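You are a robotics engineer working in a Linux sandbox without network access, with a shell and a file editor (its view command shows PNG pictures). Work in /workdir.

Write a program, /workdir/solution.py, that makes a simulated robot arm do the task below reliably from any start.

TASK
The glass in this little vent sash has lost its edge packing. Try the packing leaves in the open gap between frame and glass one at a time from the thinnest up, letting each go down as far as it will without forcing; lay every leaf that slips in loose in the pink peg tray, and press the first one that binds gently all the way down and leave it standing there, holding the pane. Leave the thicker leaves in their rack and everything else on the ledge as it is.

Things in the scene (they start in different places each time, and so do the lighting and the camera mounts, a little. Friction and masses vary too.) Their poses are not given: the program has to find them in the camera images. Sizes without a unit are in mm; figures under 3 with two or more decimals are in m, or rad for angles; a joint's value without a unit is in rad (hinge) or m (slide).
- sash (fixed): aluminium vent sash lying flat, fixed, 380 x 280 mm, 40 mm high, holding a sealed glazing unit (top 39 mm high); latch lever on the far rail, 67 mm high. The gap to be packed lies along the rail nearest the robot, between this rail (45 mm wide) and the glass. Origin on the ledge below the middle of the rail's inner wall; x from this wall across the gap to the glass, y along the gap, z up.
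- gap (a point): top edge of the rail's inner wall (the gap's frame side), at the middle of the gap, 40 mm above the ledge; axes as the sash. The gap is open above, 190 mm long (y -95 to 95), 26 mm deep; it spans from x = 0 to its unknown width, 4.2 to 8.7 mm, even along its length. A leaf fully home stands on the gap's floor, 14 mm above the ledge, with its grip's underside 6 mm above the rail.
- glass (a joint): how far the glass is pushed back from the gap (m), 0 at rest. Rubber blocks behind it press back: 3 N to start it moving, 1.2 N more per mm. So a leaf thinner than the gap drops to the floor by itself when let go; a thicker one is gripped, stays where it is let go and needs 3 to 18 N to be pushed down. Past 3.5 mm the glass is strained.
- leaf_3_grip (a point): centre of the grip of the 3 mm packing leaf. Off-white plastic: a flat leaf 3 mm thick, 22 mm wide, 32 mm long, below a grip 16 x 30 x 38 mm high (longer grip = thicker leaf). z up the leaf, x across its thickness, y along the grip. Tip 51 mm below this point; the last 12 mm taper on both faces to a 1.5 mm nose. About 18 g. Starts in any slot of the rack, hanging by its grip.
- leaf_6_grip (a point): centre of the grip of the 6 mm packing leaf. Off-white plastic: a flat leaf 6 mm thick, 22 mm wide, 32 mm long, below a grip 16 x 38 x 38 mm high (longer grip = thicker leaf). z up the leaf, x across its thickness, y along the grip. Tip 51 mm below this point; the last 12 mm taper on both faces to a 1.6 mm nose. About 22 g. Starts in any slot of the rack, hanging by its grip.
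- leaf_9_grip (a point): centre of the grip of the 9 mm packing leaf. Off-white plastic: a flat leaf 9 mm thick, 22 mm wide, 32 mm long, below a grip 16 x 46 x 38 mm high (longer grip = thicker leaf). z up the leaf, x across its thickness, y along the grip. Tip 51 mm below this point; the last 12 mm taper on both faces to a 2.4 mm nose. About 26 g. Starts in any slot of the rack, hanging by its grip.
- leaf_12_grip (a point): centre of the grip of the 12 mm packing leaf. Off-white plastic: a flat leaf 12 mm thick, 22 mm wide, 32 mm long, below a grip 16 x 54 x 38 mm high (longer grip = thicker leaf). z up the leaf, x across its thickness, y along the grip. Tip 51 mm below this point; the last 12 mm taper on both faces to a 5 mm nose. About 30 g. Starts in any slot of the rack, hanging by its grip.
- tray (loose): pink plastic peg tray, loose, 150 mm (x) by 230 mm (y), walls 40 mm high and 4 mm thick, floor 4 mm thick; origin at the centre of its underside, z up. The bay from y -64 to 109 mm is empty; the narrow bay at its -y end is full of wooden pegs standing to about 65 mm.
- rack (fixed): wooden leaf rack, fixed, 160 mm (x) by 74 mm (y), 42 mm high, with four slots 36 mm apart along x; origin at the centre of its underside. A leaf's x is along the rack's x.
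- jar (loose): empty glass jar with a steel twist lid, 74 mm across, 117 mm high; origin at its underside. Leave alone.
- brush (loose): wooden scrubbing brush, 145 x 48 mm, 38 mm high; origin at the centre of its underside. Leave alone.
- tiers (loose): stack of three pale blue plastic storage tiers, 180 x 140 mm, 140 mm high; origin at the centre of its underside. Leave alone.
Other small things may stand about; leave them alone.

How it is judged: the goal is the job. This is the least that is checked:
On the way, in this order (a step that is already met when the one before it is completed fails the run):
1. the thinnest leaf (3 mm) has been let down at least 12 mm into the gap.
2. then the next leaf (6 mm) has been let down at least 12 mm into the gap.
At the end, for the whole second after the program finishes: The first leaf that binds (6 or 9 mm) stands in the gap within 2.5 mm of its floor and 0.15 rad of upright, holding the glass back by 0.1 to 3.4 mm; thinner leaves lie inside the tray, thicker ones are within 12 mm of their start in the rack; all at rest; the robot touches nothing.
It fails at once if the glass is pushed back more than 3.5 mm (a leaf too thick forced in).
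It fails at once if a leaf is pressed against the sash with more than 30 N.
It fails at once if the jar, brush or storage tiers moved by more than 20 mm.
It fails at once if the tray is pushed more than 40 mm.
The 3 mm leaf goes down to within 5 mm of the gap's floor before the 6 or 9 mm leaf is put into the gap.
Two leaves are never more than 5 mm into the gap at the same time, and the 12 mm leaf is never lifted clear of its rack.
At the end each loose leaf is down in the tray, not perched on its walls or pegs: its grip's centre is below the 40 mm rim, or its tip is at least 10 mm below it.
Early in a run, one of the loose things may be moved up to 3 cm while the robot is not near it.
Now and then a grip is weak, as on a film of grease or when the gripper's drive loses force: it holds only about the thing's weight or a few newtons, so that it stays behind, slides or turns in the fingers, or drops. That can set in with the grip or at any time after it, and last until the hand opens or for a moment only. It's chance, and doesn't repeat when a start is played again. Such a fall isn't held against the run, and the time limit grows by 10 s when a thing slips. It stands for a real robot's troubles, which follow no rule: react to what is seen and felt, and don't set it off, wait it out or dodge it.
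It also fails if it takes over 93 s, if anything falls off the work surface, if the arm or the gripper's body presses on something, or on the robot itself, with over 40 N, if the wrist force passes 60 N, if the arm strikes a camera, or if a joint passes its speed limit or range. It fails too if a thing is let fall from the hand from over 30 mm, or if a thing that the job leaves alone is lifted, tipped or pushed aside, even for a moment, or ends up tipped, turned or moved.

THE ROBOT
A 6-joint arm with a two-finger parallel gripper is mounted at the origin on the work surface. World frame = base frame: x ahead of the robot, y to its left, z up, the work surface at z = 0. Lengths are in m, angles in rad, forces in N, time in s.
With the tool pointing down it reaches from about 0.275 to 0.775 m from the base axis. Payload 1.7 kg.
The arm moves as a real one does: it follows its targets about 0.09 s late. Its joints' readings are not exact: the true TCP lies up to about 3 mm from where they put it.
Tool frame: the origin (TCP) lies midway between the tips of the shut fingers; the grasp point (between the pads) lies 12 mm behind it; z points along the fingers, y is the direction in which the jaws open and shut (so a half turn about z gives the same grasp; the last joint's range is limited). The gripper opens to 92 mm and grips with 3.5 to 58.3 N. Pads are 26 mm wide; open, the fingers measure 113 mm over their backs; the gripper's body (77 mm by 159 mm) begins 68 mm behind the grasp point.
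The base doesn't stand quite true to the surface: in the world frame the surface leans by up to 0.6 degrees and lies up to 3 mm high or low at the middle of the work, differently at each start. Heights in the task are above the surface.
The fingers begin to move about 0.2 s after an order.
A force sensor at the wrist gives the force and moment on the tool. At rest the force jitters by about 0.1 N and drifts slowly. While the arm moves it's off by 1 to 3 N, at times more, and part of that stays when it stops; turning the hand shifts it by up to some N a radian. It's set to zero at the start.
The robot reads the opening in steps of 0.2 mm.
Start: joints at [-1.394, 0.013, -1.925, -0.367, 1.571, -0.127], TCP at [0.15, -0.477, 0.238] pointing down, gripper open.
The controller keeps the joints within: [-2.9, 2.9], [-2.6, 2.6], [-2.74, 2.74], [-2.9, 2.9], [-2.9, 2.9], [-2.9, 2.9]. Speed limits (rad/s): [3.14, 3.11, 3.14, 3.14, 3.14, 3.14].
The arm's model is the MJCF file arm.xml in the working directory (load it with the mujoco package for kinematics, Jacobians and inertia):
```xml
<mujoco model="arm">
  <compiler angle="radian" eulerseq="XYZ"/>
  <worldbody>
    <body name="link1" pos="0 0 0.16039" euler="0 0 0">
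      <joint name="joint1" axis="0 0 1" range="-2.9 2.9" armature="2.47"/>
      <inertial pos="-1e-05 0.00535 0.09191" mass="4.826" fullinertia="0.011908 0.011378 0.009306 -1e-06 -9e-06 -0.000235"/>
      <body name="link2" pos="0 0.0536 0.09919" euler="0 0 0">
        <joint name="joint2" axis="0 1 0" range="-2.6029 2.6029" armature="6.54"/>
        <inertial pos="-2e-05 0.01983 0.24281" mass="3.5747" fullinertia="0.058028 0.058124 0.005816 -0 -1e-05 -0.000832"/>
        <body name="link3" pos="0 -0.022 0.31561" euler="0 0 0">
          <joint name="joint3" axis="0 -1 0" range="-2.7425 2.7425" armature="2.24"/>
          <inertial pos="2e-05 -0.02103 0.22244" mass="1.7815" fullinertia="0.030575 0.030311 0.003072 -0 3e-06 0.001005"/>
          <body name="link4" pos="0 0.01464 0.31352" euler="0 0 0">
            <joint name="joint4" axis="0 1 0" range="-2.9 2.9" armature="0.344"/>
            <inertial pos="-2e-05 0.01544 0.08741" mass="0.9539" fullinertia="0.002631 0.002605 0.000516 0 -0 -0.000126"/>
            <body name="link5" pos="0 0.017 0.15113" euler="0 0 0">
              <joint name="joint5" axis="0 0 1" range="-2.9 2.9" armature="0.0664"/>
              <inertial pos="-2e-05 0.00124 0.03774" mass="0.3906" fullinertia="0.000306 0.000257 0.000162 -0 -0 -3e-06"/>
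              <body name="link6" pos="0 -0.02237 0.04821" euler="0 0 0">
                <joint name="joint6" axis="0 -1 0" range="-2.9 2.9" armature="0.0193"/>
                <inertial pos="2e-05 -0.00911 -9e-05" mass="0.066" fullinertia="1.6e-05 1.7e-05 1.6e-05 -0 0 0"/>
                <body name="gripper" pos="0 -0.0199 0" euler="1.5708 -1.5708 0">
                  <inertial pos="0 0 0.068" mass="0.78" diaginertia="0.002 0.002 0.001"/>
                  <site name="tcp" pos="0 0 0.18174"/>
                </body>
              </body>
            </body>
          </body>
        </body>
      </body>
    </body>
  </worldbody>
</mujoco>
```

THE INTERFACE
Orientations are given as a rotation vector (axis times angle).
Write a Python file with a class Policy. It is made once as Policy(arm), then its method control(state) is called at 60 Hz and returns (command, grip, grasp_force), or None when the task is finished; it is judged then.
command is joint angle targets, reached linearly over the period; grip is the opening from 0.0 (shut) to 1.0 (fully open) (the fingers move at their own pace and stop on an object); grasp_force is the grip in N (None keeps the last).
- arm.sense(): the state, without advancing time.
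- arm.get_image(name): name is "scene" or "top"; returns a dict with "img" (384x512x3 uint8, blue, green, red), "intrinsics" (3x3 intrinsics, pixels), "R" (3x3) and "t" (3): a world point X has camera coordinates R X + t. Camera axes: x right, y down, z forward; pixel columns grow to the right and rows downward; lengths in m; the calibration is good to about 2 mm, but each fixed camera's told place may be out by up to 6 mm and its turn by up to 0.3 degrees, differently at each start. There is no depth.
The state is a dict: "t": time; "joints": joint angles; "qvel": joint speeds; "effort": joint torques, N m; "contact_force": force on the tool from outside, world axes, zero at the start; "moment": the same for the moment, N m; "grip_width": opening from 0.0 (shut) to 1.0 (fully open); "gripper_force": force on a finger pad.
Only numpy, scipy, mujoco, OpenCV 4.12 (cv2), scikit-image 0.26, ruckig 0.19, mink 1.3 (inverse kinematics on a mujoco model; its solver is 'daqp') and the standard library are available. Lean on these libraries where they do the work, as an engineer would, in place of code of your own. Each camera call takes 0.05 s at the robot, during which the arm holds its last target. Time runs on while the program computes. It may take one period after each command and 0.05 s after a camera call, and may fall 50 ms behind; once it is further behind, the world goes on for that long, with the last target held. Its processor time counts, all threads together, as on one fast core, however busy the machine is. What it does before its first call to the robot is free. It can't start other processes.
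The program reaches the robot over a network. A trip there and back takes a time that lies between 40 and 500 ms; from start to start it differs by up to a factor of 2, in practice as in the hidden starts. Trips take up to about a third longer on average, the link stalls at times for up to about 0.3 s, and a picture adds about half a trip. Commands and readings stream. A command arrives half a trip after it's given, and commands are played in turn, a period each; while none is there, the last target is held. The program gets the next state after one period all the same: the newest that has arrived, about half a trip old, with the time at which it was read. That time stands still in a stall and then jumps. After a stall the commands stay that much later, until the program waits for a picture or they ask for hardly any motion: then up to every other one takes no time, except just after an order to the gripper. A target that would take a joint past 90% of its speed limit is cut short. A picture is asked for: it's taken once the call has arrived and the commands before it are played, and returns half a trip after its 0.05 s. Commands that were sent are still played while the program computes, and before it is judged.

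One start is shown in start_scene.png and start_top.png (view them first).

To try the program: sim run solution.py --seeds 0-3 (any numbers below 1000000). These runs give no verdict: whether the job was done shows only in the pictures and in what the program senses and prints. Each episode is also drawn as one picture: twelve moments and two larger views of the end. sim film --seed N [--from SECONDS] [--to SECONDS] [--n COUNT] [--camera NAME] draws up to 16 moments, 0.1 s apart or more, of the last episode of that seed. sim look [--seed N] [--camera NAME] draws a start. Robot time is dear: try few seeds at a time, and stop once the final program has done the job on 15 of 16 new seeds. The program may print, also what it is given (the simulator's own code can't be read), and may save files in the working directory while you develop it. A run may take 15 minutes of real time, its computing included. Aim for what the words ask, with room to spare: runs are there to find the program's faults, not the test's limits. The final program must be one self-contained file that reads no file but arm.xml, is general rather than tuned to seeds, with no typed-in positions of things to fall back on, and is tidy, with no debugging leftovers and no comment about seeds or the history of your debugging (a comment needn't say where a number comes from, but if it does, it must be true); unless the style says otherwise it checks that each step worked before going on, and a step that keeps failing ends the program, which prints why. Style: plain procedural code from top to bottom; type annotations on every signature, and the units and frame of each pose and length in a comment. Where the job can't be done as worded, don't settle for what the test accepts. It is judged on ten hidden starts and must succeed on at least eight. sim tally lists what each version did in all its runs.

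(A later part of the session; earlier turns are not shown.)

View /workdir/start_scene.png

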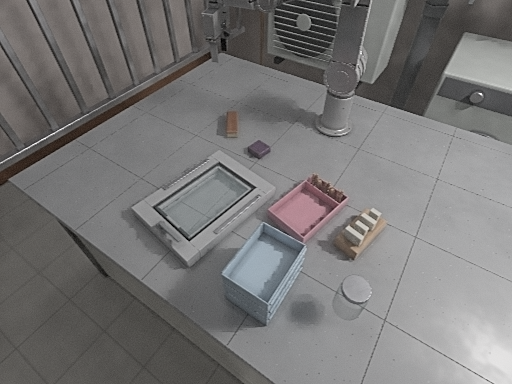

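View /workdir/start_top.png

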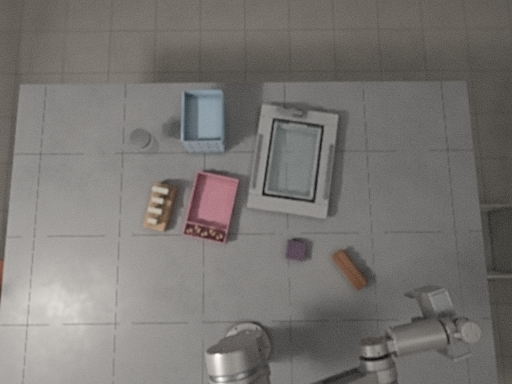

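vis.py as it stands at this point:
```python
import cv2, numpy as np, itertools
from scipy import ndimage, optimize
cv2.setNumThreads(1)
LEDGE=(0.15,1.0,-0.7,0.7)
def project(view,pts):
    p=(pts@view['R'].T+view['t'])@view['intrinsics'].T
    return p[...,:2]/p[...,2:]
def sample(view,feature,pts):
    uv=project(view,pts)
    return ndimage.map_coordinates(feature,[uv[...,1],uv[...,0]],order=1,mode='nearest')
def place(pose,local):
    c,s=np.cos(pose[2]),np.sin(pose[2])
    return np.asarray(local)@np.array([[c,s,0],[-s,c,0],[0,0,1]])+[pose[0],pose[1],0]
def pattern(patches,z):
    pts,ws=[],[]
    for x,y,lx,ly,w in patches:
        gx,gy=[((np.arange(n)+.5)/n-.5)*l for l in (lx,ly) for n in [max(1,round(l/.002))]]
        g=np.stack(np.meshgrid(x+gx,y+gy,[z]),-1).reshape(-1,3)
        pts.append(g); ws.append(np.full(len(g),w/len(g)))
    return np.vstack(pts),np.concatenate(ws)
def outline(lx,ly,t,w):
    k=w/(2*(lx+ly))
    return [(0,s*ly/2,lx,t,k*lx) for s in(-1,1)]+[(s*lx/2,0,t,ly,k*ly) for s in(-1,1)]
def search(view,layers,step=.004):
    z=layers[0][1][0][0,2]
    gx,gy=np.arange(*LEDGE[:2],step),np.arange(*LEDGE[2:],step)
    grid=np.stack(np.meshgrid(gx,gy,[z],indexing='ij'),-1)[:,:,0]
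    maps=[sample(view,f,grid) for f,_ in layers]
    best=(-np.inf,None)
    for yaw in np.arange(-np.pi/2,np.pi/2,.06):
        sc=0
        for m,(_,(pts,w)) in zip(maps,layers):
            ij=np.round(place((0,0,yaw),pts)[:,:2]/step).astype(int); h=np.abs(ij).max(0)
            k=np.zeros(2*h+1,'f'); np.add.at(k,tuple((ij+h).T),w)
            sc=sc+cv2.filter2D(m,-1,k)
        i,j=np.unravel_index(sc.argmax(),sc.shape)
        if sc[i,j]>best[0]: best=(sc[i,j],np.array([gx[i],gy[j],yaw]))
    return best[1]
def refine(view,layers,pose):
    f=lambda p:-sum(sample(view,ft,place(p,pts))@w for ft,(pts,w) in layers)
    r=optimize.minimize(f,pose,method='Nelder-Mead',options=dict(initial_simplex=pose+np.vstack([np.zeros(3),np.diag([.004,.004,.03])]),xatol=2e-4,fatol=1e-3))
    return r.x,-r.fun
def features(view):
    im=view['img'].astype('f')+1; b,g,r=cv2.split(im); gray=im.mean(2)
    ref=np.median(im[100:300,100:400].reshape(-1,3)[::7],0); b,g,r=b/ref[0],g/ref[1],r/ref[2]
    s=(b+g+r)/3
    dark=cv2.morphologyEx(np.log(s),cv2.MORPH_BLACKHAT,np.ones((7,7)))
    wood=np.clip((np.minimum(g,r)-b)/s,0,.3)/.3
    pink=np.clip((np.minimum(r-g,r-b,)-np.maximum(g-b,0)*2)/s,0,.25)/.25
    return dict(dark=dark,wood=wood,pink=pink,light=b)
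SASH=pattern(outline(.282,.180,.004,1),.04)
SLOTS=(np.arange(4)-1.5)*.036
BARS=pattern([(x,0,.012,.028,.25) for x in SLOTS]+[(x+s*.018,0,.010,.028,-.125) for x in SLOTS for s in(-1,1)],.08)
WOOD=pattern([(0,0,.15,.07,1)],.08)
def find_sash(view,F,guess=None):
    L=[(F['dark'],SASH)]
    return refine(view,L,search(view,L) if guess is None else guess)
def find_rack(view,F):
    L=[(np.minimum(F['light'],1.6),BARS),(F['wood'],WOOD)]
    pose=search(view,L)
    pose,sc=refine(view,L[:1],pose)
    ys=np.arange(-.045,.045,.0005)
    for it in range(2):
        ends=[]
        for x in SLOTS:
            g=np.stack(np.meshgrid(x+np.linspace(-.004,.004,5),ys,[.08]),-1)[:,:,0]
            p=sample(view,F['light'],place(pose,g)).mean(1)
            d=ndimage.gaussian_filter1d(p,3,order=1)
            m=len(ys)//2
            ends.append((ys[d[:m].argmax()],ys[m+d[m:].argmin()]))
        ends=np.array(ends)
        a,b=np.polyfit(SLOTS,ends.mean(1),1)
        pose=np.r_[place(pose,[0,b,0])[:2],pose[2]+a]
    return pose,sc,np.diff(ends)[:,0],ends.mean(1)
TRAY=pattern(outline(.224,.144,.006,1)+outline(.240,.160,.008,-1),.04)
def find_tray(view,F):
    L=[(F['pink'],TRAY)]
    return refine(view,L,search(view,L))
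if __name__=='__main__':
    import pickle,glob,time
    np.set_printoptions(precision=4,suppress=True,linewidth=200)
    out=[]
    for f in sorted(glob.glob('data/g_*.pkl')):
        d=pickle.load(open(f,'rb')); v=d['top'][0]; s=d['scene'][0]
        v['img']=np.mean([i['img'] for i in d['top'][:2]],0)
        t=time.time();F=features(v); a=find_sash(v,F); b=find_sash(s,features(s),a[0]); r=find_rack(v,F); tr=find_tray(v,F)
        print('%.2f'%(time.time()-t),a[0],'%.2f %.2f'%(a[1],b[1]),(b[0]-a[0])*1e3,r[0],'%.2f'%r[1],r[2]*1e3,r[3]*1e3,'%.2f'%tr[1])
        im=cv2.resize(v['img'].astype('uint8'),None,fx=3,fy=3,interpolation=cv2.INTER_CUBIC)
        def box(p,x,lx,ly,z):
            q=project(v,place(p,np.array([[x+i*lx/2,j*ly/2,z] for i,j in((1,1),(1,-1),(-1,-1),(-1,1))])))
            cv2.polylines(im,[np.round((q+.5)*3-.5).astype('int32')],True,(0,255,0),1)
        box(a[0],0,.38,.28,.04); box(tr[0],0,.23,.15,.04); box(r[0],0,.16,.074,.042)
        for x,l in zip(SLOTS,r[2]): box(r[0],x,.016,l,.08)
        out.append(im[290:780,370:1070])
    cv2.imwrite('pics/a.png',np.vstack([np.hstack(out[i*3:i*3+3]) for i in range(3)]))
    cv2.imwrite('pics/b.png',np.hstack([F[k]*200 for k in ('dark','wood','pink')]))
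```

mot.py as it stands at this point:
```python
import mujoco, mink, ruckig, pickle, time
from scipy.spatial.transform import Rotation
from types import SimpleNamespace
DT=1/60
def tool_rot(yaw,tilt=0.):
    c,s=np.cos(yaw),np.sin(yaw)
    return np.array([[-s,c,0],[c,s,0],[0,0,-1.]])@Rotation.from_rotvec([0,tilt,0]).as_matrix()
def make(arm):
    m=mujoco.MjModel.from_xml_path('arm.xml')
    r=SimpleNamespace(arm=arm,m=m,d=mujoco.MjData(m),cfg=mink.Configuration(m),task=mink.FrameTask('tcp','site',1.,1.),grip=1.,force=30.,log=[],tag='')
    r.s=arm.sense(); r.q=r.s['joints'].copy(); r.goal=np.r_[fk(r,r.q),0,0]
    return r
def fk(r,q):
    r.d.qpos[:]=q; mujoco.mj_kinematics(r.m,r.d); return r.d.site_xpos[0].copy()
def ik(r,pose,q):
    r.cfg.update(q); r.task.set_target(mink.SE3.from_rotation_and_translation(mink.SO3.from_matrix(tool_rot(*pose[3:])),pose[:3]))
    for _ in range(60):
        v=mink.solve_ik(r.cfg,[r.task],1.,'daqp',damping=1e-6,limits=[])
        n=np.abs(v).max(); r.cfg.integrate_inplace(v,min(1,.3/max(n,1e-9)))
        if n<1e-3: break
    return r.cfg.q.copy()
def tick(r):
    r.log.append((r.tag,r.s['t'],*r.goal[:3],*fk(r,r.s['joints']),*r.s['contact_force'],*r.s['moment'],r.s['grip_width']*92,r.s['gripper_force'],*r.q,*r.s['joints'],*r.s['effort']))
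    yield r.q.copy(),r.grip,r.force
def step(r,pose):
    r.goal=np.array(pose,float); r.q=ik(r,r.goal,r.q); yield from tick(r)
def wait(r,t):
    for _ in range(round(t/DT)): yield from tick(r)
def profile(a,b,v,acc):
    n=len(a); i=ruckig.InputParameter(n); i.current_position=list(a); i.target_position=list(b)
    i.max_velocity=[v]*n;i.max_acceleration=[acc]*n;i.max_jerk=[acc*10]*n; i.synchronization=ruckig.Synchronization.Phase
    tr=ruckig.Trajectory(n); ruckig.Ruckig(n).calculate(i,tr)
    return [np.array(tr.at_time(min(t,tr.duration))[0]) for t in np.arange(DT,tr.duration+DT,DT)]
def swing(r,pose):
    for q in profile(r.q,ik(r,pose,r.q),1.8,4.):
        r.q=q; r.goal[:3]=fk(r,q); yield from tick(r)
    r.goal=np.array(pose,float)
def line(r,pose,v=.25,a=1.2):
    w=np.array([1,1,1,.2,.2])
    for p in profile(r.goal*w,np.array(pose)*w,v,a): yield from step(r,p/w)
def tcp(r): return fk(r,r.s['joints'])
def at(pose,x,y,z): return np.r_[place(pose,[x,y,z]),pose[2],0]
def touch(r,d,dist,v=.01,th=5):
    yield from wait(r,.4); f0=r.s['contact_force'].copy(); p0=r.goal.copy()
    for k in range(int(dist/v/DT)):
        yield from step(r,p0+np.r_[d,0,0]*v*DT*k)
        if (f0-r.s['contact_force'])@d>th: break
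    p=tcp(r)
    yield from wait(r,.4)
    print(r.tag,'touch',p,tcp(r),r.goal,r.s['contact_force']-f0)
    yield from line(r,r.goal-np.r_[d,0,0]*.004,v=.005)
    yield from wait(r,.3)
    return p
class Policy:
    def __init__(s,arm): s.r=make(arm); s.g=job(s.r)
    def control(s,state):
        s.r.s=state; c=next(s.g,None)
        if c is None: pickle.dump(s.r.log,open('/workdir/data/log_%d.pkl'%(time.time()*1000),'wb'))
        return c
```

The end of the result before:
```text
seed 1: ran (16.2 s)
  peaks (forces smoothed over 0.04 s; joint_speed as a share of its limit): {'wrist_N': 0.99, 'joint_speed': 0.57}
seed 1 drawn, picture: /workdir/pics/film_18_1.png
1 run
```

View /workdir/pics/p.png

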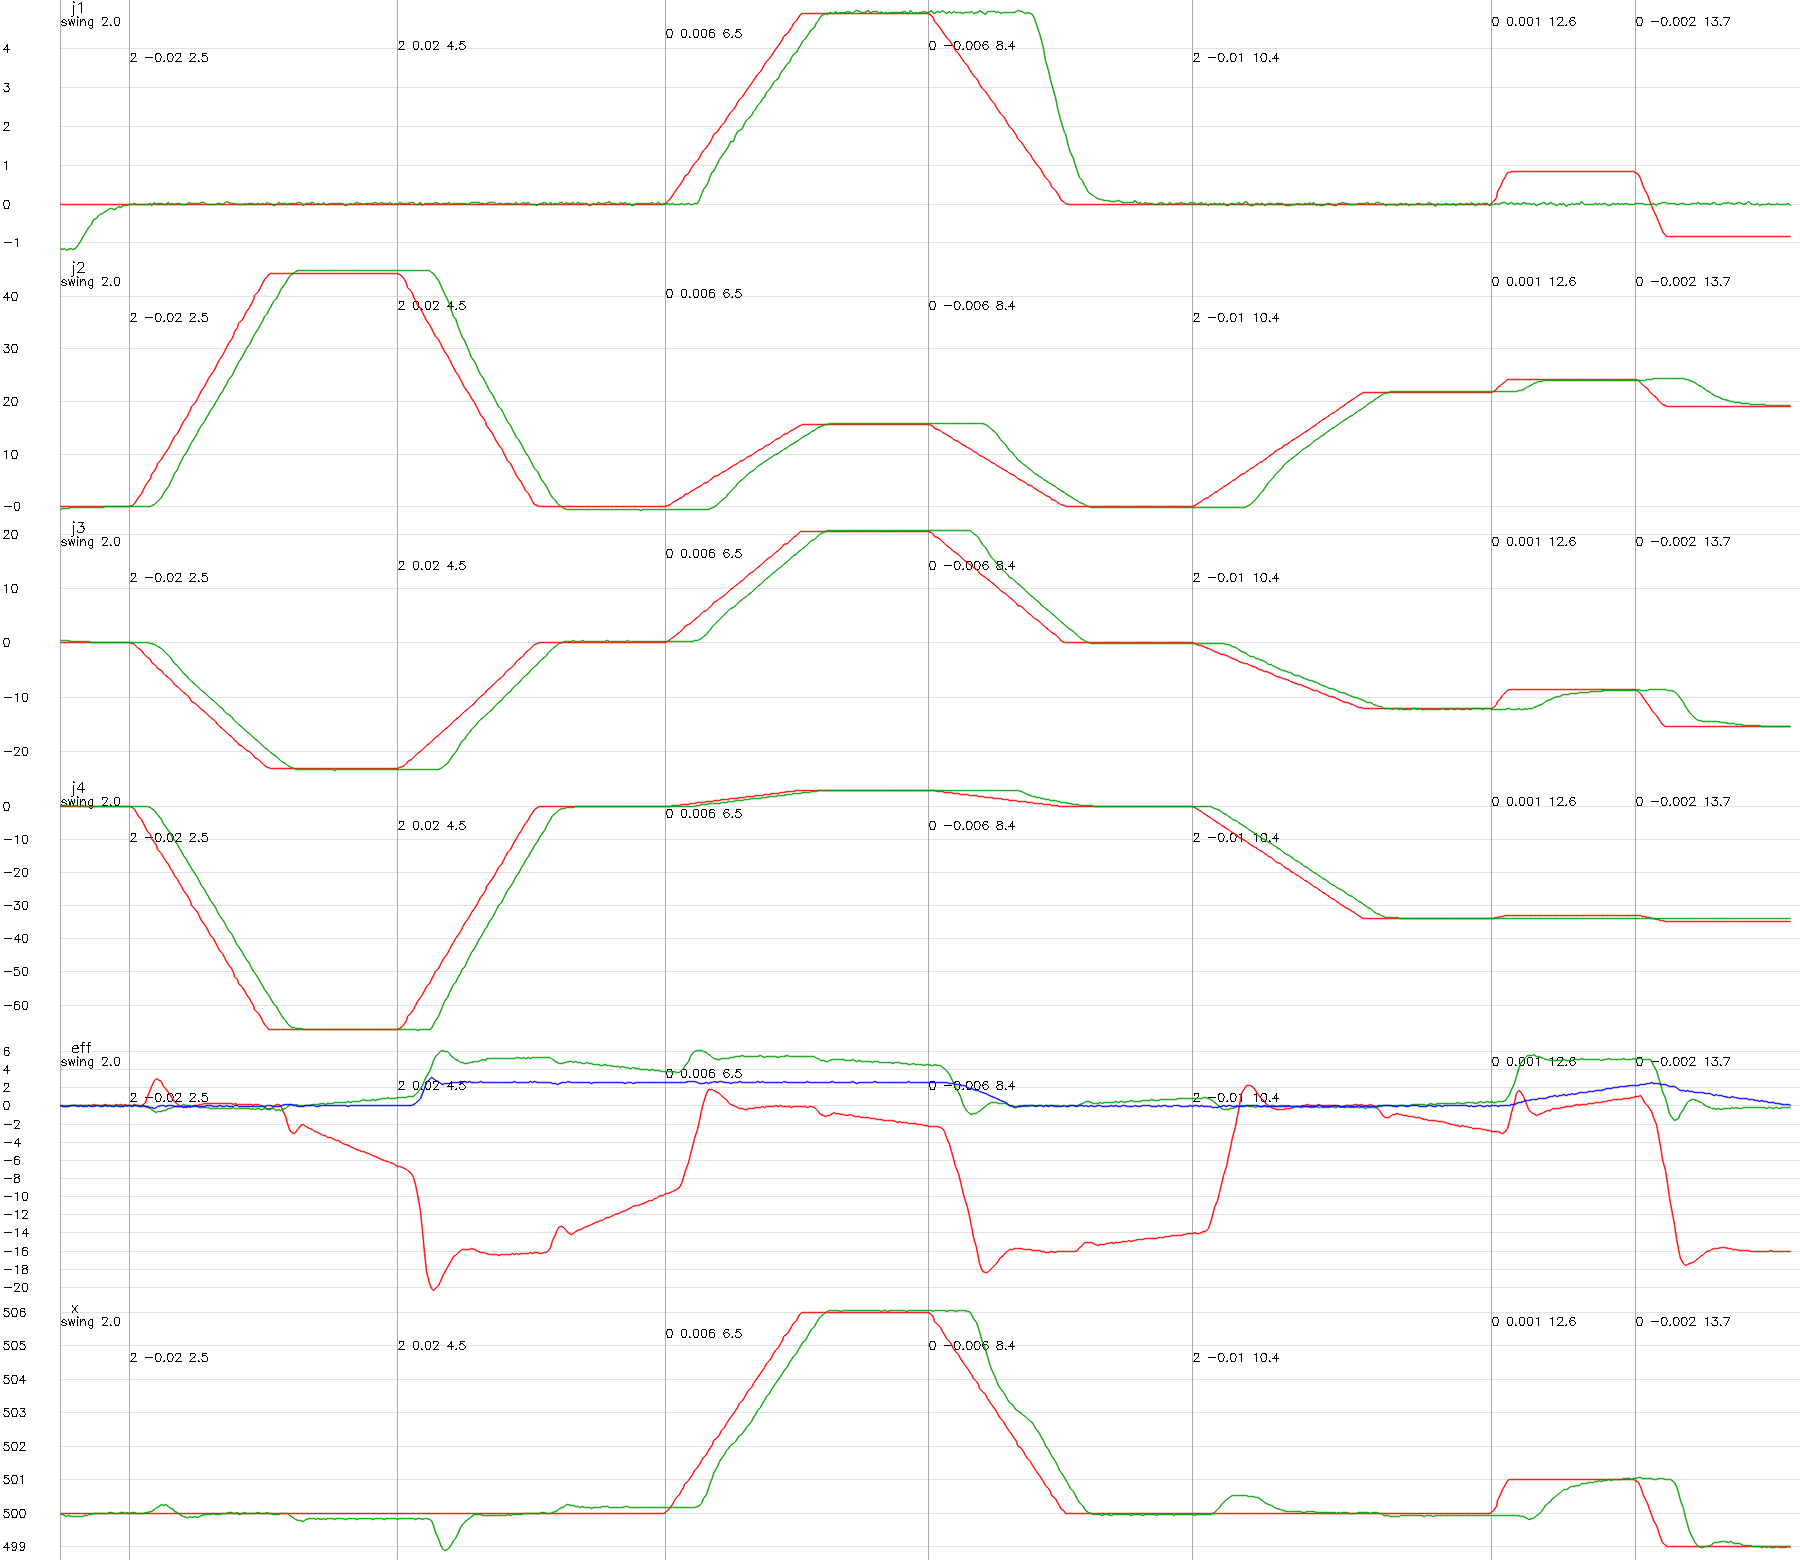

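```bash
cd /workdir; cat > v2.py <<'E'
from vis import *
import pickle,glob
np.set_printoptions(precision=1,suppress=True,linewidth=200)
out=[]
for f in sorted(glob.glob('data/g_*.pkl')):
    d=pickle.load(open(f,'rb')); v=d['top'][0]
    v['img']=np.mean([i['img'] for i in d['top'][:3]],0); F=features(v)
    pose,sc,L,_=find_rack(v,F)
    g=np.stack(np.meshgrid(np.arange(.09,-.09,-.0005),np.arange(.055,-.055,-.0005),[.08],indexing='ij'),-1)[:,:,0]
    im=np.dstack([sample(v,v['img'][...,c],place(pose,g)) for c in range(3)]); im=np.clip(im*1.3,0,255).astype('uint8').copy()
    ys=np.arange(-.045,.045,.0005); res=[]
    for x in SLOTS:
        g=np.stack(np.meshgrid(x+np.linspace(-.004,.004,5),ys,[.08]),-1)[:,:,0]
        p=sample(v,F['light'],place(pose,g)).mean(1); top=np.median(p[70:110])
        cv2.polylines(im,[np.c_[(.055-ys)/.0005,(.09-x)/.0005+(top-p)*50].astype('int32')],False,(255,0,0))
        res.append([((p>top*k)[np.abs(ys)<.036]).sum()*.5 for k in (.8,.86)])
    print(L*1e3,np.array(res).T[0],np.array(res).T[1]); out.append(im)
cv2.imwrite('pics/a.png',np.vstack([np.hstack(out[:8]),np.hstack(out[8:16])]))
E
python3 v2.py
```

View /workdir/pics/a.png

```text
[55.5 37.5 47.  29. ] [63.  48.  53.5 42. ] [56.5 38.  47.5 31.5]
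[40.  55.5 47.5 31. ] [49.  63.  54.5 38. ] [39.5 56.  47.  31. ]
[39.5 48.  30.5 55.5] [42.  51.5 31.  62. ] [37.5 46.5 28.5 55. ]
[31.5 54.5 47.  45.5] [30.5 56.5 47.5 40. ] [28.  53.  44.5 36.5]
[55.  31.  48.  39.5] [57.5 32.5 50.5 46. ] [54.5 28.5 46.  39. ]
[55.  46.5 38.  28.5] [63. 54. 43. 42.] [55.5 46.5 38.  29. ]
[48.5 55.5 42.  29. ] [57.5 62.5 44.  39.5] [47.  55.5 39.5 30.5]
[31.  55.5 39.  47.5] [31.  62.5 41.  49. ] [28.5 55.5 37.  46. ]
[38.5 31.  55.5 45.5] [46.  34.  62.5 52. ] [37.  28.5 55.5 45.5]
[39.  31.5 46.5 55. ] [42.5 33.5 49.5 63. ] [37.  29.  44.5 55.5]
[55.  31.  46.5 38. ] [62.  34.5 52.5 44. ] [55.5 28.  45.5 35.5]
[55. 46. 28. 37.] [63.  58.5 44.5 54.5] [56.5 46.5 30.  40.5]
[47.5 31.  38.5 55. ] [48.  32.5 44.  62.5] [45.  28.5 37.  56.5]
[39.5 56.  47.  29. ] [39.  60.  49.5 33.5] [36.  55.  45.  27.5]
[30.5 46.5 55.  38. ] [29.5 47.  58.5 40. ] [27.5 44.  54.5 36. ]
[32.  46.5 39.  54.5] [32.5 52.  42.  61.5] [28.  45.  35.5 55.5]
```

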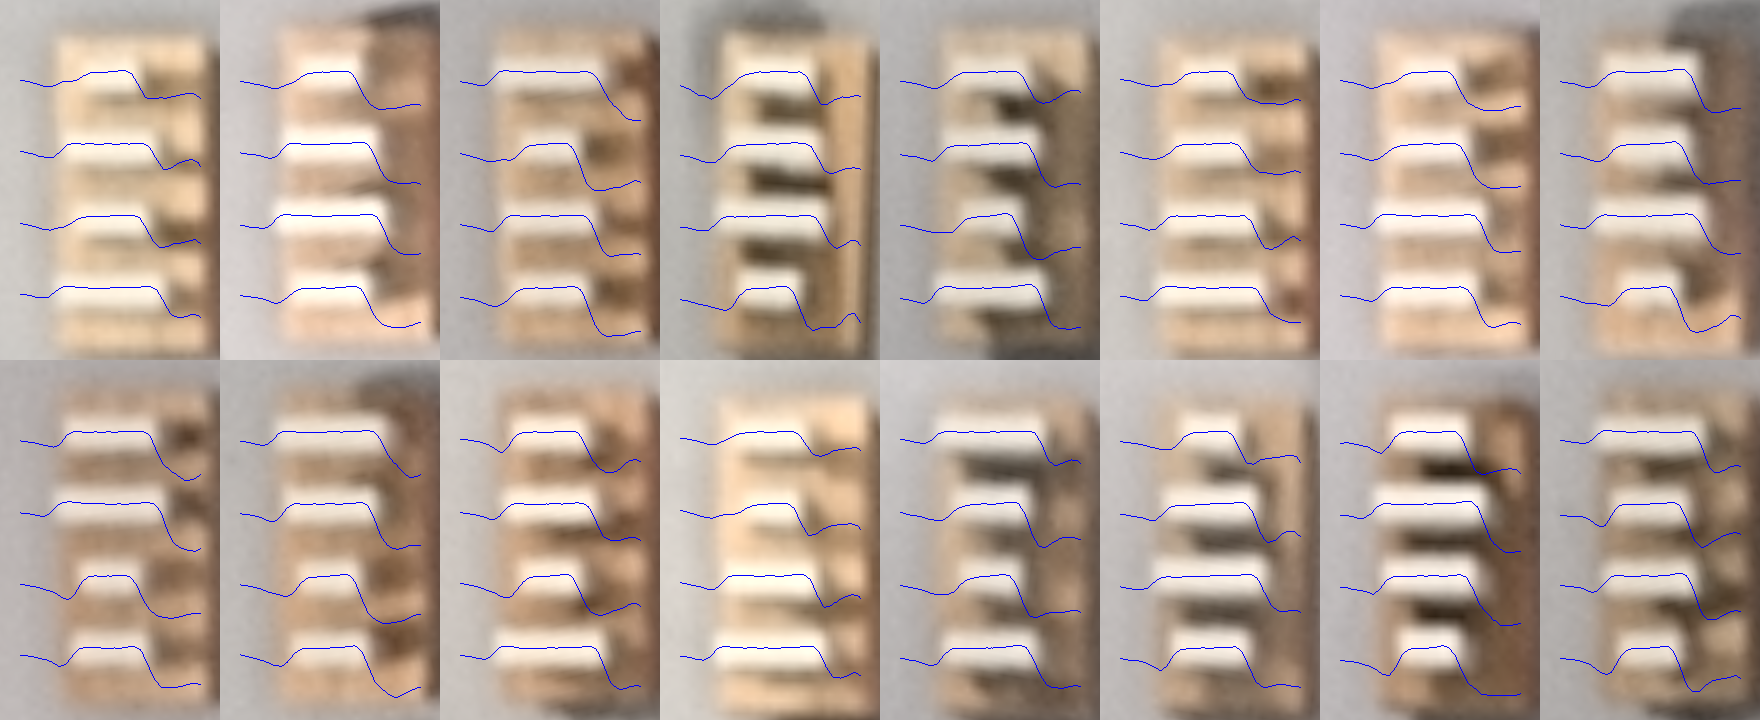

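```bash
cd /workdir; cat > solution.py <<'E'
"""Pack the gap of a vent sash with the first packing leaf that binds.

The cameras find the sash, the rack and the tray to within about a centimetre;
the shut fingers then touch the sash and the rack to fix them in the arm's own
frame. Each leaf is gripped across its thickness, so that it is centred in the
hand, and is let down into the gap by feel.

Units are m, rad, N and s. The world frame is the arm's base frame.
  Frame: [x, y, z, yaw] of a thing's origin and x axis, in the world frame.
  Pose:  [x, y, z, yaw, tilt] of the hand: the TCP in the world frame, the
         heading of the jaw axis, and the turn about it from pointing down.
Functions that move the arm are generators that yield one command per period.
"""
from collections import deque
from dataclasses import dataclass, field
from typing import Any, Generator, Optional

import cv2
import mink
import mujoco
import numpy as np
import ruckig
from scipy import ndimage, optimize
from scipy.spatial.transform import Rotation

Array = np.ndarray
View = dict[str, Array]
Patch = tuple[float, float, float, float, float]
Pattern = tuple[Array, Array]
Command = tuple[Array, float, float]
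Steps = Generator[Command, None, Any]

PERIOD = 1 / 60  # s
UP = np.array([0.0, 0.0, 1.0])  # world frame
ATTEMPTS = 4

# The hand; lengths in m along the jaw axis, forces in N.
JAW_RANGE = 0.092
FINGER_THICKNESS = 0.0105
FIRM_GRIP = 35.0
LIGHT_GRIP = 5.0

# The leaves; lengths in m in a leaf's frame, thicknesses as keys in mm.
GRIP_LENGTHS = {3: 0.030, 6: 0.038, 9: 0.046, 12: 0.054}
GRIP_THICKNESS = 0.016
LEAF_HEIGHT = 0.070  # tip to the top of the grip
TIP_BELOW_TCP = 0.038  # for a leaf that is seated in the hand

# The sash; lengths in m in the gap's frame (origin on the top edge of the rail's inner wall).
SASH_HEIGHT = 0.040
SASH_CENTRE = 0.145  # x
RAIL_WIDTH = 0.045
GAP_DEPTH = 0.026
NARROWEST_GAP = 0.0042

# The rack; lengths in m in its frame (origin at the centre of its top).
RACK_HEIGHT = 0.042
RACK_LENGTH = 0.160
SLOTS = (np.arange(4) - 1.5) * 0.036  # x
GRIP_TOPS = 0.080  # above the ledge

# The tray; lengths in m in its frame (origin at the centre of its underside, x from the pegs to the empty bay).
TRAY_HEIGHT = 0.040
TRAY_FLOOR = 0.004

LEDGE = ((0.15, 1.0), (-0.7, 0.7))  # m, world x and y ranges that are searched
CARRY_HEIGHT = 0.155  # m, world z of the TCP at which a held leaf clears the rack and the pegs


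class JobFailed(Exception):
    """A step kept failing; the message says why."""


# ---------------------------------------------------------------- geometry

def to_world(frame: Array, points: Any) -> Array:
    """Points (m) given in `frame`, in the world frame."""
    cos, sin = np.cos(frame[3]), np.sin(frame[3])
    return np.asarray(points) @ np.array([[cos, sin, 0], [-sin, cos, 0], [0, 0, 1]]) + frame[:3]


def x_axis(frame: Array) -> Array:
    """Unit x axis of a frame, or jaw axis of a pose, in the world frame."""
    return np.array([np.cos(frame[3]), np.sin(frame[3]), 0.0])


def hand_at(frame: Array, x: float, y: float, z: float) -> Array:
    """Pose pointing down with the TCP at x, y, z (m, in `frame`) and the jaws along the frame's x."""
    return np.r_[to_world(frame, [x, y, z]), frame[3], 0.0]


def shifted(pose: Array, offset: Array) -> Array:
    """A pose or frame moved by `offset` (m, world frame)."""
    return np.r_[pose[:3] + offset, pose[3:]]


def at_height(pose: Array, z: float) -> Array:
    """A pose moved up or down to `z` (m, world frame)."""
    return shifted(pose, (z - pose[2]) * UP)


# ---------------------------------------------------------------- vision

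def take_view(arm: Any, camera: str, frames: int = 1) -> View:
    """The mean of some pictures, with maps of the colours that are looked for."""
    shots = [arm.get_image(camera) for _ in range(frames)]
    image = np.mean([shot["img"] for shot in shots], axis=0, dtype=np.float32) + 1
    image /= np.median(image[100:300:3, 100:400:3], axis=(0, 1))  # the grey ledge becomes 1
    blue, green, red = cv2.split(image)
    grey = (blue + green + red) / 3
    return {
        **shots[0],
        "colour": image,
        "light": blue,
        "dark": cv2.morphologyEx(np.log(grey), cv2.MORPH_BLACKHAT, np.ones((7, 7))),
        "wood": np.clip((np.minimum(green, red) - blue) / grey / 0.3, 0, 1),
        "pink": np.clip((red - np.maximum(green, blue) - 2 * np.maximum(green - blue, 0)) / grey / 0.25, 0, 1),
    }


def sample(view: View, colour: str, points: Array) -> Array:
    """Values of a colour map where `points` (m, world frame) appear."""
    pixels = (points @ view["R"].T + view["t"]) @ view["intrinsics"].T
    rows_columns = [pixels[..., 1] / pixels[..., 2], pixels[..., 0] / pixels[..., 2]]
    return ndimage.map_coordinates(view[colour], rows_columns, order=1, mode="nearest")


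def grid(xs: Array, ys: Array, z: float) -> Array:
    """Level grid of points (m), indexed by x, then y."""
    return np.stack(np.meshgrid(xs, ys, [z], indexing="ij"), axis=-1)[:, :, 0]


def make_pattern(patches: list[Patch], z: float) -> Pattern:
    """Points and weights from patches (x, y, x size, y size, weight) at height z; m, in the thing's frame."""
    points, weights = [], []
    for x, y, size_x, size_y, weight in patches:
        xs, ys = (np.arange(0.001 - size / 2, size / 2, 0.002) for size in (size_x, size_y))
        points.append(grid(x + xs, y + ys, z).reshape(-1, 3))
        weights.append(np.full(len(points[-1]), weight / len(points[-1])))
    return np.vstack(points), np.concatenate(weights)


def outline(size_x: float, size_y: float, width: float, weight: float) -> list[Patch]:
    """Four patches along a centred rectangle (m, in the thing's frame)."""
    share = weight / (2 * (size_x + size_y))
    return [patch for side in (-0.5, 0.5) for patch in (
        (0, side * size_y, size_x, width, share * size_x), (side * size_x, 0, width, size_y, share * size_y))]


def search(view: View, patterns: dict[str, Pattern]) -> Array:
    """Rough frame on the ledge, x axis away from the robot, where the patterns best match their colour maps."""
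    cell = 0.004  # m
    xs, ys = (np.arange(*limits, cell) for limits in LEDGE)
    maps = {colour: sample(view, colour, grid(xs, ys, points[0, 2])) for colour, (points, _) in patterns.items()}
    candidates = []
    for yaw in np.arange(-np.pi / 2, np.pi / 2, 0.06):
        scores = 0
        for colour, (points, weights) in patterns.items():
            cells = np.round(to_world(np.array([0, 0, 0, yaw]), points)[:, :2] / cell).astype(int)
            half = np.abs(cells).max(axis=0)
            kernel = np.zeros(2 * half + 1, np.float32)
            np.add.at(kernel, tuple((cells + half).T), weights)
            scores = scores + cv2.filter2D(maps[colour], -1, kernel)
        i, j = np.unravel_index(scores.argmax(), scores.shape)
        candidates.append((scores[i, j], xs[i], ys[j], 0.0, yaw))
    return np.array(max(candidates)[1:])


def refine(view: View, colour: str, pattern: Pattern, frame: Array) -> tuple[Array, float]:
    """The frame near `frame` where a pattern best matches a colour map, and its score."""
    def cost(planar: Array) -> float:
        return -sample(view, colour, to_world(np.insert(planar, 2, 0), pattern[0])) @ pattern[1]

    start = frame[[0, 1, 3]]
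    simplex = start + np.vstack([np.zeros(3), np.diag([0.004, 0.004, 0.03])])
    fit = optimize.minimize(cost, start, method="Nelder-Mead",
                            options={"initial_simplex": simplex, "xatol": 2e-4, "fatol": 1e-3})
    return np.insert(fit.x, 2, 0), -fit.fun


def find_gap(top: View, scene: View) -> Array:
    """The gap's frame, from the dark line around the glass in both cameras."""
    seal = make_pattern(outline(0.282, 0.180, 0.004, 1), SASH_HEIGHT)
    from_top, score = refine(top, "dark", seal, search(top, {"dark": seal}))
    from_scene, _ = refine(scene, "dark", seal, from_top)
    if score < 0.4:
        raise JobFailed("the sash cannot be seen")
    sash = (from_top + from_scene) / 2
    return np.r_[to_world(sash, [-SASH_CENTRE, 0, SASH_HEIGHT]), sash[3]]


def find_rack(top: View) -> tuple[Array, dict[int, float]]:
    """The rack's frame and each leaf's slot (x in m, rack frame), from the four light grips on the wood."""
    grips = make_pattern([(x, 0, 0.012, 0.028, 0.25) for x in SLOTS]
                         + [(x + dx, 0, 0.010, 0.028, -0.125) for x in SLOTS for dx in (-0.018, 0.018)], GRIP_TOPS)
    wood = make_pattern([(0, 0, 0.150, 0.070, 1)], GRIP_TOPS)
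    rack, score = refine(top, "light", grips, search(top, {"light": grips, "wood": wood}))
    ys = np.arange(-0.040, 0.040, 0.0005)  # m, rack frame
    for _ in range(2):
        ends = []
        for x in SLOTS:
            profile = sample(top, "light", to_world(rack, grid(x + np.linspace(-0.004, 0.004, 5), ys, GRIP_TOPS))).mean(0)
            runs, _ = ndimage.label(profile > 0.88 * np.median(profile[np.abs(ys) < 0.010]))
            ends.append(ys[runs == runs[len(ys) // 2]][[0, -1]])
        turn, offset = np.polyfit(SLOTS, np.mean(ends, axis=1), 1)
        rack = np.r_[to_world(rack, [0, offset, 0]), rack[3] + turn]
    lengths = np.diff(ends)[:, 0]
    if score < 0.2 or np.diff(np.sort(lengths)).min() < 0.002:
        raise JobFailed("the leaves in the rack cannot be told apart")
    return shifted(rack, RACK_HEIGHT * UP), dict(zip(GRIP_LENGTHS, SLOTS[np.argsort(lengths)]))


def find_tray(top: View) -> Array:
    """The tray's frame, from its pink outline and the end that holds the pegs."""
    rim = make_pattern(outline(0.224, 0.144, 0.006, 1) + outline(0.240, 0.160, 0.008, -1), TRAY_HEIGHT)
    tray, score = refine(top, "pink", rim, search(top, {"pink": rim}))
    if score < 0.2:
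        raise JobFailed("the tray cannot be seen")
    ends = to_world(tray, grid(np.array([-0.09, 0.09]), np.linspace(-0.06, 0.06, 40), TRAY_HEIGHT))
    wood_behind, wood_ahead = sample(top, "wood", ends).mean(axis=1)
    return tray + [0, 0, 0, np.pi * (wood_ahead > wood_behind)]


# ---------------------------------------------------------------- motion

@dataclass
class Robot:
    """The arm, its model, its latest readings and what it was last told."""
    arm: Any
    kinematics: mink.Configuration
    state: dict[str, Any]
    joints: Array  # rad, commanded
    pose: Array = field(default_factory=lambda: np.zeros(5))  # commanded
    opening: float = JAW_RANGE  # m, commanded
    grip_force: float = FIRM_GRIP  # N, commanded
    forces: deque = field(default_factory=lambda: deque(maxlen=8))  # N, world frame, latest last


def tcp_of(robot: Robot, joints: Array) -> Array:
    """TCP position (m, world frame) at the given joint angles."""
    robot.kinematics.update(joints)
    return robot.kinematics.data.site("tcp").xpos.copy()


def tcp(robot: Robot) -> Array:
    """Measured TCP position (m, world frame)."""
    return tcp_of(robot, robot.state["joints"])


def jaw_width(robot: Robot) -> float:
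    """Measured opening (m)."""
    return robot.state["grip_width"] * JAW_RANGE


def holding(robot: Robot) -> bool:
    """Whether the shut jaws have a leaf's grip between them."""
    return jaw_width(robot) > GRIP_THICKNESS - 0.002


def mean_force(robot: Robot, readings: int = 8) -> Array:
    """Mean of the latest wrist force readings (N, world frame), the sensor's offset included."""
    return np.mean(list(robot.forces)[-readings:], axis=0)


def solve_joints(robot: Robot, pose: Array) -> Array:
    """Joint angles (rad) for a pose, near the commanded ones."""
    rotation = Rotation.from_euler("ZYZY", [pose[3], np.pi, np.pi / 2, pose[4]])
    task = mink.FrameTask("tcp", "site", position_cost=1.0, orientation_cost=1.0)
    task.set_target(mink.SE3.from_rotation_and_translation(mink.SO3.from_matrix(rotation.as_matrix()), pose[:3]))
    robot.kinematics.update(robot.joints)
    for _ in range(60):
        change = mink.solve_ik(robot.kinematics, [task], 1.0, "daqp", damping=1e-6, limits=[])
        size = np.abs(change).max()
        robot.kinematics.integrate_inplace(change, 0.3 / max(size, 0.3))
        if size < 1e-3:
            return robot.kinematics.q
    raise JobFailed(f"the pose {pose.round(3)} is out of reach")


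def tick(robot: Robot) -> Steps:
    """Send the present command and take in the next readings."""
    yield robot.joints, robot.opening / JAW_RANGE, robot.grip_force
    robot.forces.append(robot.state["contact_force"])


def step_to(robot: Robot, pose: Array) -> Steps:
    """Command a nearby pose for one period."""
    robot.pose, robot.joints = pose, solve_joints(robot, pose)
    yield from tick(robot)


def pause(robot: Robot, seconds: float) -> Steps:
    """Hold the present command."""
    for _ in range(round(seconds / PERIOD)):
        yield from tick(robot)


def settle(robot: Robot) -> Steps:
    """Wait, for a second at most, until the arm has caught up with its command."""
    for _ in range(60):
        if np.linalg.norm(tcp(robot) - robot.pose[:3]) < 0.0012:
            break
        yield from tick(robot)
    yield from pause(robot, 0.13)


def smooth_path(start: Array, end: Array, speed: float, acceleration: float) -> list[Array]:
    """Straight, jerk-limited path from rest to rest, one point per period."""
    size = len(start)
    request, path = ruckig.InputParameter(size), ruckig.Trajectory(size)
    request.current_position, request.target_position = list(start), list(np.round(end, 7))
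    request.max_velocity, request.max_acceleration = [speed] * size, [acceleration] * size
    request.max_jerk = [10 * acceleration] * size
    request.synchronization = ruckig.Synchronization.Phase
    ruckig.Ruckig(size).calculate(request, path)
    times = np.minimum(np.arange(PERIOD, path.duration + 2 * PERIOD, PERIOD), path.duration)
    return [np.array(path.at_time(t)[0]) for t in times]


def move(robot: Robot, pose: Array, speed: float = 0.3) -> Steps:
    """Move in a straight line to a pose, at up to `speed` (m/s)."""
    scale = np.array([1, 1, 1, 0.2, 0.2])  # turns count as arcs of 0.2 m radius
    for point in smooth_path(robot.pose * scale, pose * scale, speed, 1.2):
        yield from step_to(robot, point / scale)


def swing(robot: Robot, pose: Array) -> Steps:
    """Travel to a pose, above everything on the way, along a straight line in joint space."""
    for robot.joints in smooth_path(robot.joints, solve_joints(robot, pose), 1.6, 3.0):
        yield from tick(robot)
    robot.pose = pose


def set_jaws(robot: Robot, opening: float) -> Steps:
    """Order an opening (m) and wait until the fingers have reached it or rest on something."""
    robot.opening = opening
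    for count in range(70):
        yield from tick(robot)
        gripping = count > 20 and opening < jaw_width(robot) and robot.state["gripper_force"] > 0.5 * robot.grip_force
        if gripping or abs(jaw_width(robot) - opening) < 0.001:
            break
    yield from pause(robot, 0.05)


def advance(travel: float, measured: float, speed: float) -> float:
    """Next commanded travel (m), never far ahead of the measured travel, so a late reading cannot build up force."""
    return max(travel, min(travel + speed * PERIOD, measured + 0.0012 + 0.22 * speed))


def feel(robot: Robot, direction: Array, reach: float, what: str) -> Steps:
    """Creep along `direction` (world frame) for up to `reach` (m); return the TCP (m, world frame) at contact."""
    yield from settle(robot)
    start, zero, travel = robot.pose, mean_force(robot), 0.0
    for _ in range(300):
        position = tcp(robot)
        measured = (position - start[:3]) @ direction
        if (zero - mean_force(robot, 2)) @ direction > 3.0:
            yield from step_to(robot, shifted(start, (measured - 0.0015) * direction))
            return position
        if measured > reach:
            break
        travel = advance(travel, measured, 0.012)
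        yield from step_to(robot, shifted(start, travel * direction))
    raise JobFailed(f"{what} was not felt where it was seen")


# ---------------------------------------------------------------- the job

def touch_block(robot: Robot, frame: Array, face: float, top: float, what: str) -> Steps:
    """Correct a frame in x and z by touching a fixed block whose top is at the frame's z = 0.

    `face` is the x of its near face and `top` the x at which its top is touched (m, in `frame`).
    """
    robot.opening = 0.0
    beside = face - FINGER_THICKNESS  # x of the TCP when a finger's back lies on the face
    yield from swing(robot, at_height(hand_at(frame, beside - 0.015, 0, 0), 0.12))
    yield from move(robot, hand_at(frame, beside - 0.015, 0, -0.015))
    contact = yield from feel(robot, x_axis(frame), 0.030, what)
    frame = shifted(frame, ((contact - frame[:3]) @ x_axis(frame) - beside) * x_axis(frame))
    yield from move(robot, hand_at(frame, beside - 0.005, 0, -0.012))
    yield from move(robot, hand_at(frame, beside - 0.005, 0, 0.013))
    yield from move(robot, hand_at(frame, top, 0, 0.013))
    contact = yield from feel(robot, -UP, 0.026, what)
    yield from move(robot, at_height(robot.pose, 0.12))
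    return at_height(frame, contact[2])


def take_from_rack(robot: Robot, rack: Array, slot: float) -> Steps:
    """Lift the leaf out of the slot at x = `slot` (m, rack frame)."""
    for _ in range(ATTEMPTS):
        robot.opening, robot.grip_force = GRIP_THICKNESS + 0.009, FIRM_GRIP
        yield from swing(robot, hand_at(rack, slot, 0, 0.070))
        yield from move(robot, hand_at(rack, slot, 0, 0.045))
        yield from settle(robot)
        yield from move(robot, hand_at(rack, slot, 0, 0.009), 0.08)
        yield from set_jaws(robot, 0.0)
        yield from move(robot, at_height(robot.pose, CARRY_HEIGHT), 0.15)
        yield from settle(robot)
        if holding(robot):
            return
    raise JobFailed("a leaf keeps staying behind in the rack")


def seat_leaf(robot: Robot, gap: Array) -> Steps:
    """Stand the leaf's tip on the rail under a light grip, so that it slides to a known height in the hand."""
    yield from swing(robot, at_height(hand_at(gap, -0.008, 0, 0), CARRY_HEIGHT))
    robot.grip_force = LIGHT_GRIP
    yield from move(robot, hand_at(gap, -0.008, 0, TIP_BELOW_TCP + 0.012), 0.1)
    yield from move(robot, hand_at(gap, -0.008, 0, TIP_BELOW_TCP), 0.03)
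    yield from settle(robot)
    robot.grip_force = FIRM_GRIP
    yield from move(robot, hand_at(gap, -0.008, 0, TIP_BELOW_TCP + 0.010))


def let_down(robot: Robot, gap: Array, leaf: int) -> Steps:
    """Lower the held leaf into the gap, yielding sideways; return how that ended.

    "loose": it met the floor without drag. "drags": it is well in and rubs.
    "blocked": it did not enter. "slipped": it slid up in the fingers.
    """
    entry = max(NARROWEST_GAP, (leaf - 3) / 1000) / 2  # m, gap x: the middle of the narrowest gap it can be tried in
    home = max(entry, leaf / 2000 + 0.0001)  # m, gap x: just clear of the rail
    depth, give = -0.008, 0.0  # m, gap frame: commanded depth of the tip and sideways yield
    yield from move(robot, hand_at(gap, entry, 0, TIP_BELOW_TCP - depth))
    yield from settle(robot)
    zero = mean_force(robot)
    for _ in range(600):
        measured = gap[2] + TIP_BELOW_TCP - tcp(robot)[2]
        force = mean_force(robot, 3) - zero
        if force[2] > (6.0 if measured < 0.002 else 22.0):
            outcome = "blocked"
        elif 0.015 < measured < 0.022 and (mean_force(robot) - zero)[2] > 1.5:
            outcome = "drags"
        elif measured > GAP_DEPTH - 0.002 and force[2] > 4.0:
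            outcome = "loose"
        elif measured > GAP_DEPTH + 0.003:
            outcome = "slipped"
        else:
            sideways = force @ x_axis(gap)
            give = np.clip(give + 0.0002 * PERIOD * (sideways - np.clip(sideways, -0.5, 0.5)), -0.0015, 0.0015)
            depth = advance(depth, measured, 0.012 if depth < GAP_DEPTH - 0.002 else 0.004)
            x = np.interp(depth, [0.003, 0.011], [entry, home]) + give
            yield from step_to(robot, hand_at(gap, x, 0, TIP_BELOW_TCP - depth))
            continue
        if outcome != "drags":
            yield from step_to(robot, at_height(robot.pose, tcp(robot)[2] + 0.0005))
        return outcome
    return "blocked"


def press_home(robot: Robot, gap: Array) -> Steps:
    """Let go of the leaf in the gap and press on its top with the shut fingers; return how that ended.

    "binds": it stayed up and had to be pushed to the floor. "loose": it had dropped by itself.
    "blocked": it stopped short of the floor.
    """
    home = gap[2] + LEAF_HEIGHT - GAP_DEPTH  # m, world z of the top of a leaf on the floor
    start = home + 0.022  # m, world z
    yield from set_jaws(robot, GRIP_THICKNESS + 0.014)
    yield from move(robot, at_height(robot.pose, start + 0.004))
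    yield from set_jaws(robot, 0.0)
    zero, travel, drag = mean_force(robot), -0.004, [0.0]
    for _ in range(600):
        height = tcp(robot)[2] - home
        push = (mean_force(robot, 3) - zero)[2]
        if 0.002 < height < 0.006:
            drag.append(push)
        if push > 24.0 or height < -0.0015 or (height < 0.0015 and push > np.median(drag) + 4.0):
            break
        travel = advance(travel, start - home - height, 0.015 if start - travel > home + 0.004 else 0.004)
        yield from step_to(robot, at_height(robot.pose, start - travel))
    yield from step_to(robot, at_height(robot.pose, home + height + 0.001))
    yield from move(robot, at_height(robot.pose, start + 0.004))
    print(f"pressed to {height * 1000:.1f} mm above the floor against {np.median(drag):.1f} N")
    if abs(height) > 0.0015:
        return "blocked"
    return "binds" if np.median(drag) > 1.5 else "loose"


def grip_in_gap(robot: Robot, gap: Array, height: float) -> Steps:
    """Take a fresh grip, with the TCP at `height` (m, gap frame), on the leaf that stands in the gap."""
    yield from set_jaws(robot, GRIP_THICKNESS + 0.024)
    yield from move(robot, at_height(robot.pose, gap[2] + height), 0.1)
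    yield from set_jaws(robot, 0.0)


def lift_from_gap(robot: Robot, gap: Array) -> Steps:
    """Draw the held leaf out of the gap, gripping it again if it stays behind."""
    for _ in range(ATTEMPTS):
        yield from move(robot, at_height(robot.pose, gap[2] + TIP_BELOW_TCP + 0.015), 0.06)
        yield from settle(robot)
        if holding(robot):
            yield from move(robot, at_height(robot.pose, CARRY_HEIGHT))
            return
        yield from grip_in_gap(robot, gap, TIP_BELOW_TCP - GAP_DEPTH + 0.003)
    raise JobFailed("a leaf keeps staying behind in the gap")


def try_leaf(robot: Robot, gap: Array, leaf: int) -> Steps:
    """Try the held leaf; return True with it pressed home, or False with it loose and back in the hand."""
    for _ in range(ATTEMPTS):
        yield from seat_leaf(robot, gap)
        if not holding(robot):
            raise JobFailed("dropped")
        outcome = yield from let_down(robot, gap, leaf)
        if outcome == "drags":
            outcome = yield from press_home(robot, gap)
        print(f"{robot.state['t']:.1f} s: {leaf} mm leaf: {outcome}")
        if outcome == "binds":
            return True
        if outcome == "slipped" or not holding(robot):
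            yield from grip_in_gap(robot, gap, TIP_BELOW_TCP - GAP_DEPTH + 0.003)
        yield from lift_from_gap(robot, gap)
        if outcome == "loose":
            return False
    raise JobFailed(f"the {leaf} mm leaf keeps failing to go down the gap")


def lay_in_tray(robot: Robot, tray: Array, side: float) -> Steps:
    """Stand the held leaf in the tray at y = `side` (m, tray frame) and let it down along the opening finger."""
    tip = -0.022  # m, tray x of the leaf's tip
    yield from swing(robot, at_height(hand_at(tray, tip, side, 0), CARRY_HEIGHT))
    if not holding(robot):
        raise JobFailed("dropped")
    robot.grip_force = LIGHT_GRIP
    yield from move(robot, hand_at(tray, tip, side, TRAY_FLOOR + TIP_BELOW_TCP + 0.008), 0.15)
    yield from move(robot, hand_at(tray, tip, side, TRAY_FLOOR + TIP_BELOW_TCP - 0.002), 0.03)
    yield from set_jaws(robot, GRIP_THICKNESS + 0.010)
    yield from move(robot, shifted(robot.pose, 0.010 * x_axis(tray)))
    leaning = np.r_[robot.pose[:3], robot.opening]
    lying = np.r_[to_world(tray, [tip + 0.035, side, TRAY_FLOOR + 0.012]), 0.088]
    for point in smooth_path(leaning, lying, 0.08, 0.4):
        robot.opening = point[3]
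        yield from step_to(robot, np.r_[point[:3], robot.pose[3:]])
    yield from pause(robot, 0.2)
    yield from move(robot, at_height(robot.pose, 0.13))


def do_job(robot: Robot) -> Steps:
    """Find everything, then try the leaves from the thinnest up."""
    top, scene = take_view(robot.arm, "top", 3), take_view(robot.arm, "scene")
    gap = find_gap(top, scene)
    rack, slots = find_rack(top)
    gap = yield from touch_block(robot, gap, -RAIL_WIDTH, -RAIL_WIDTH / 2, "the sash")
    rack = yield from touch_block(robot, rack, -RACK_LENGTH / 2, -RACK_LENGTH / 2 - 0.001, "the rack")
    ledge = (gap[2] - SASH_HEIGHT + rack[2] - RACK_HEIGHT) / 2  # m, world z

    for leaf, side in ((3, 0.030), (6, -0.030), (9, None)):
        yield from take_from_rack(robot, rack, slots[leaf])
        binds = yield from try_leaf(robot, gap, leaf)
        if binds:
            yield from move(robot, at_height(robot.pose, CARRY_HEIGHT))
            print(f"done: the {leaf} mm leaf holds the pane")
            return
        if side is None:
            raise JobFailed("even the 9 mm leaf is loose")
        tray = at_height(find_tray(take_view(robot.arm, "top")), ledge)
        yield from lay_in_tray(robot, tray, side)


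class Policy:
    """Plays the job, one command per call."""

    def __init__(self, arm: Any) -> None:
        cv2.setNumThreads(1)
        kinematics = mink.Configuration(mujoco.MjModel.from_xml_path("arm.xml"))
        state = arm.sense()
        self.robot = Robot(arm, kinematics, state, state["joints"].copy())
        self.steps = do_job(self.robot)

    def control(self, state: dict[str, Any]) -> Optional[Command]:
        self.robot.state = state
        try:
            return next(self.steps, None)
        except JobFailed as reason:
            print(f"stopped: {reason}")
            return None
E
cat > dev.py <<'E'

import pickle,time
_P=Policy
_tv=take_view
VIEWS=[]
def take_view(arm,camera,frames=1):
    v=_tv(arm,camera,frames); VIEWS.append((camera,{k:v[k] for k in('img','R','t','intrinsics')})); return v
def _wrap(name):
    f=globals()[name]
    def g(*a,**k):
        r=yield from f(*a,**k); print('   ',name,np.round(r,4) if isinstance(r,np.ndarray) else r, 'from',np.round(a[1],4)); return r
    globals()[name]=g
_wrap('touch_block')
class Policy(_P):
    def __init__(s,arm):
        super().__init__(arm); s.log=[]; s.id=int(time.time()*1000)%100000000; print('log',s.id)
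    def control(s,st):
        try: c=super().control(st)
        except Exception:
            import traceback; print(traceback.format_exc()); c=None
        r=s.robot; g=s.steps; names=[]
        while g is not None and g.gi_frame is not None: names.append(g.gi_code.co_name); g=g.gi_yieldfrom
        names=[n for n in names if n not in('tick','step_to','g','pause')]
        s.log.append(('/'.join(n[:6] for n in names[-2:]),st['t'],*tcp_of(r,r.joints),*tcp(r),*st['contact_force'],*st['moment'],st['grip_width']*92,st['gripper_force']))
        if c is None or len(s.log)%1800==0:
            pickle.dump(s.log,open('/workdir/data/log_%d.pkl'%s.id,'wb')); pickle.dump(VIEWS,open('/workdir/data/views_%d.pkl'%s.id,'wb'))
        return c
E
python3 - <<'E'
import numpy as np
from scipy.spatial.transform import Rotation
print(Rotation.from_euler("ZYZY",[.3,np.pi,np.pi/2,0]).as_matrix().round(3), Rotation.from_euler("ZYZY",[.3,np.pi,-np.pi/2,0]).as_matrix().round(3))
E
```

```text
Traceback (most recent call last):
  File "<stdin>", line 3, in <module>
  File "scipy/spatial/transform/_rotation.pyx", line 1413, in scipy.spatial.transform._rotation.Rotation.from_euler
ValueError: Expected axis specification to be a non-empty string of upto 3 characters, got ZYZY
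```

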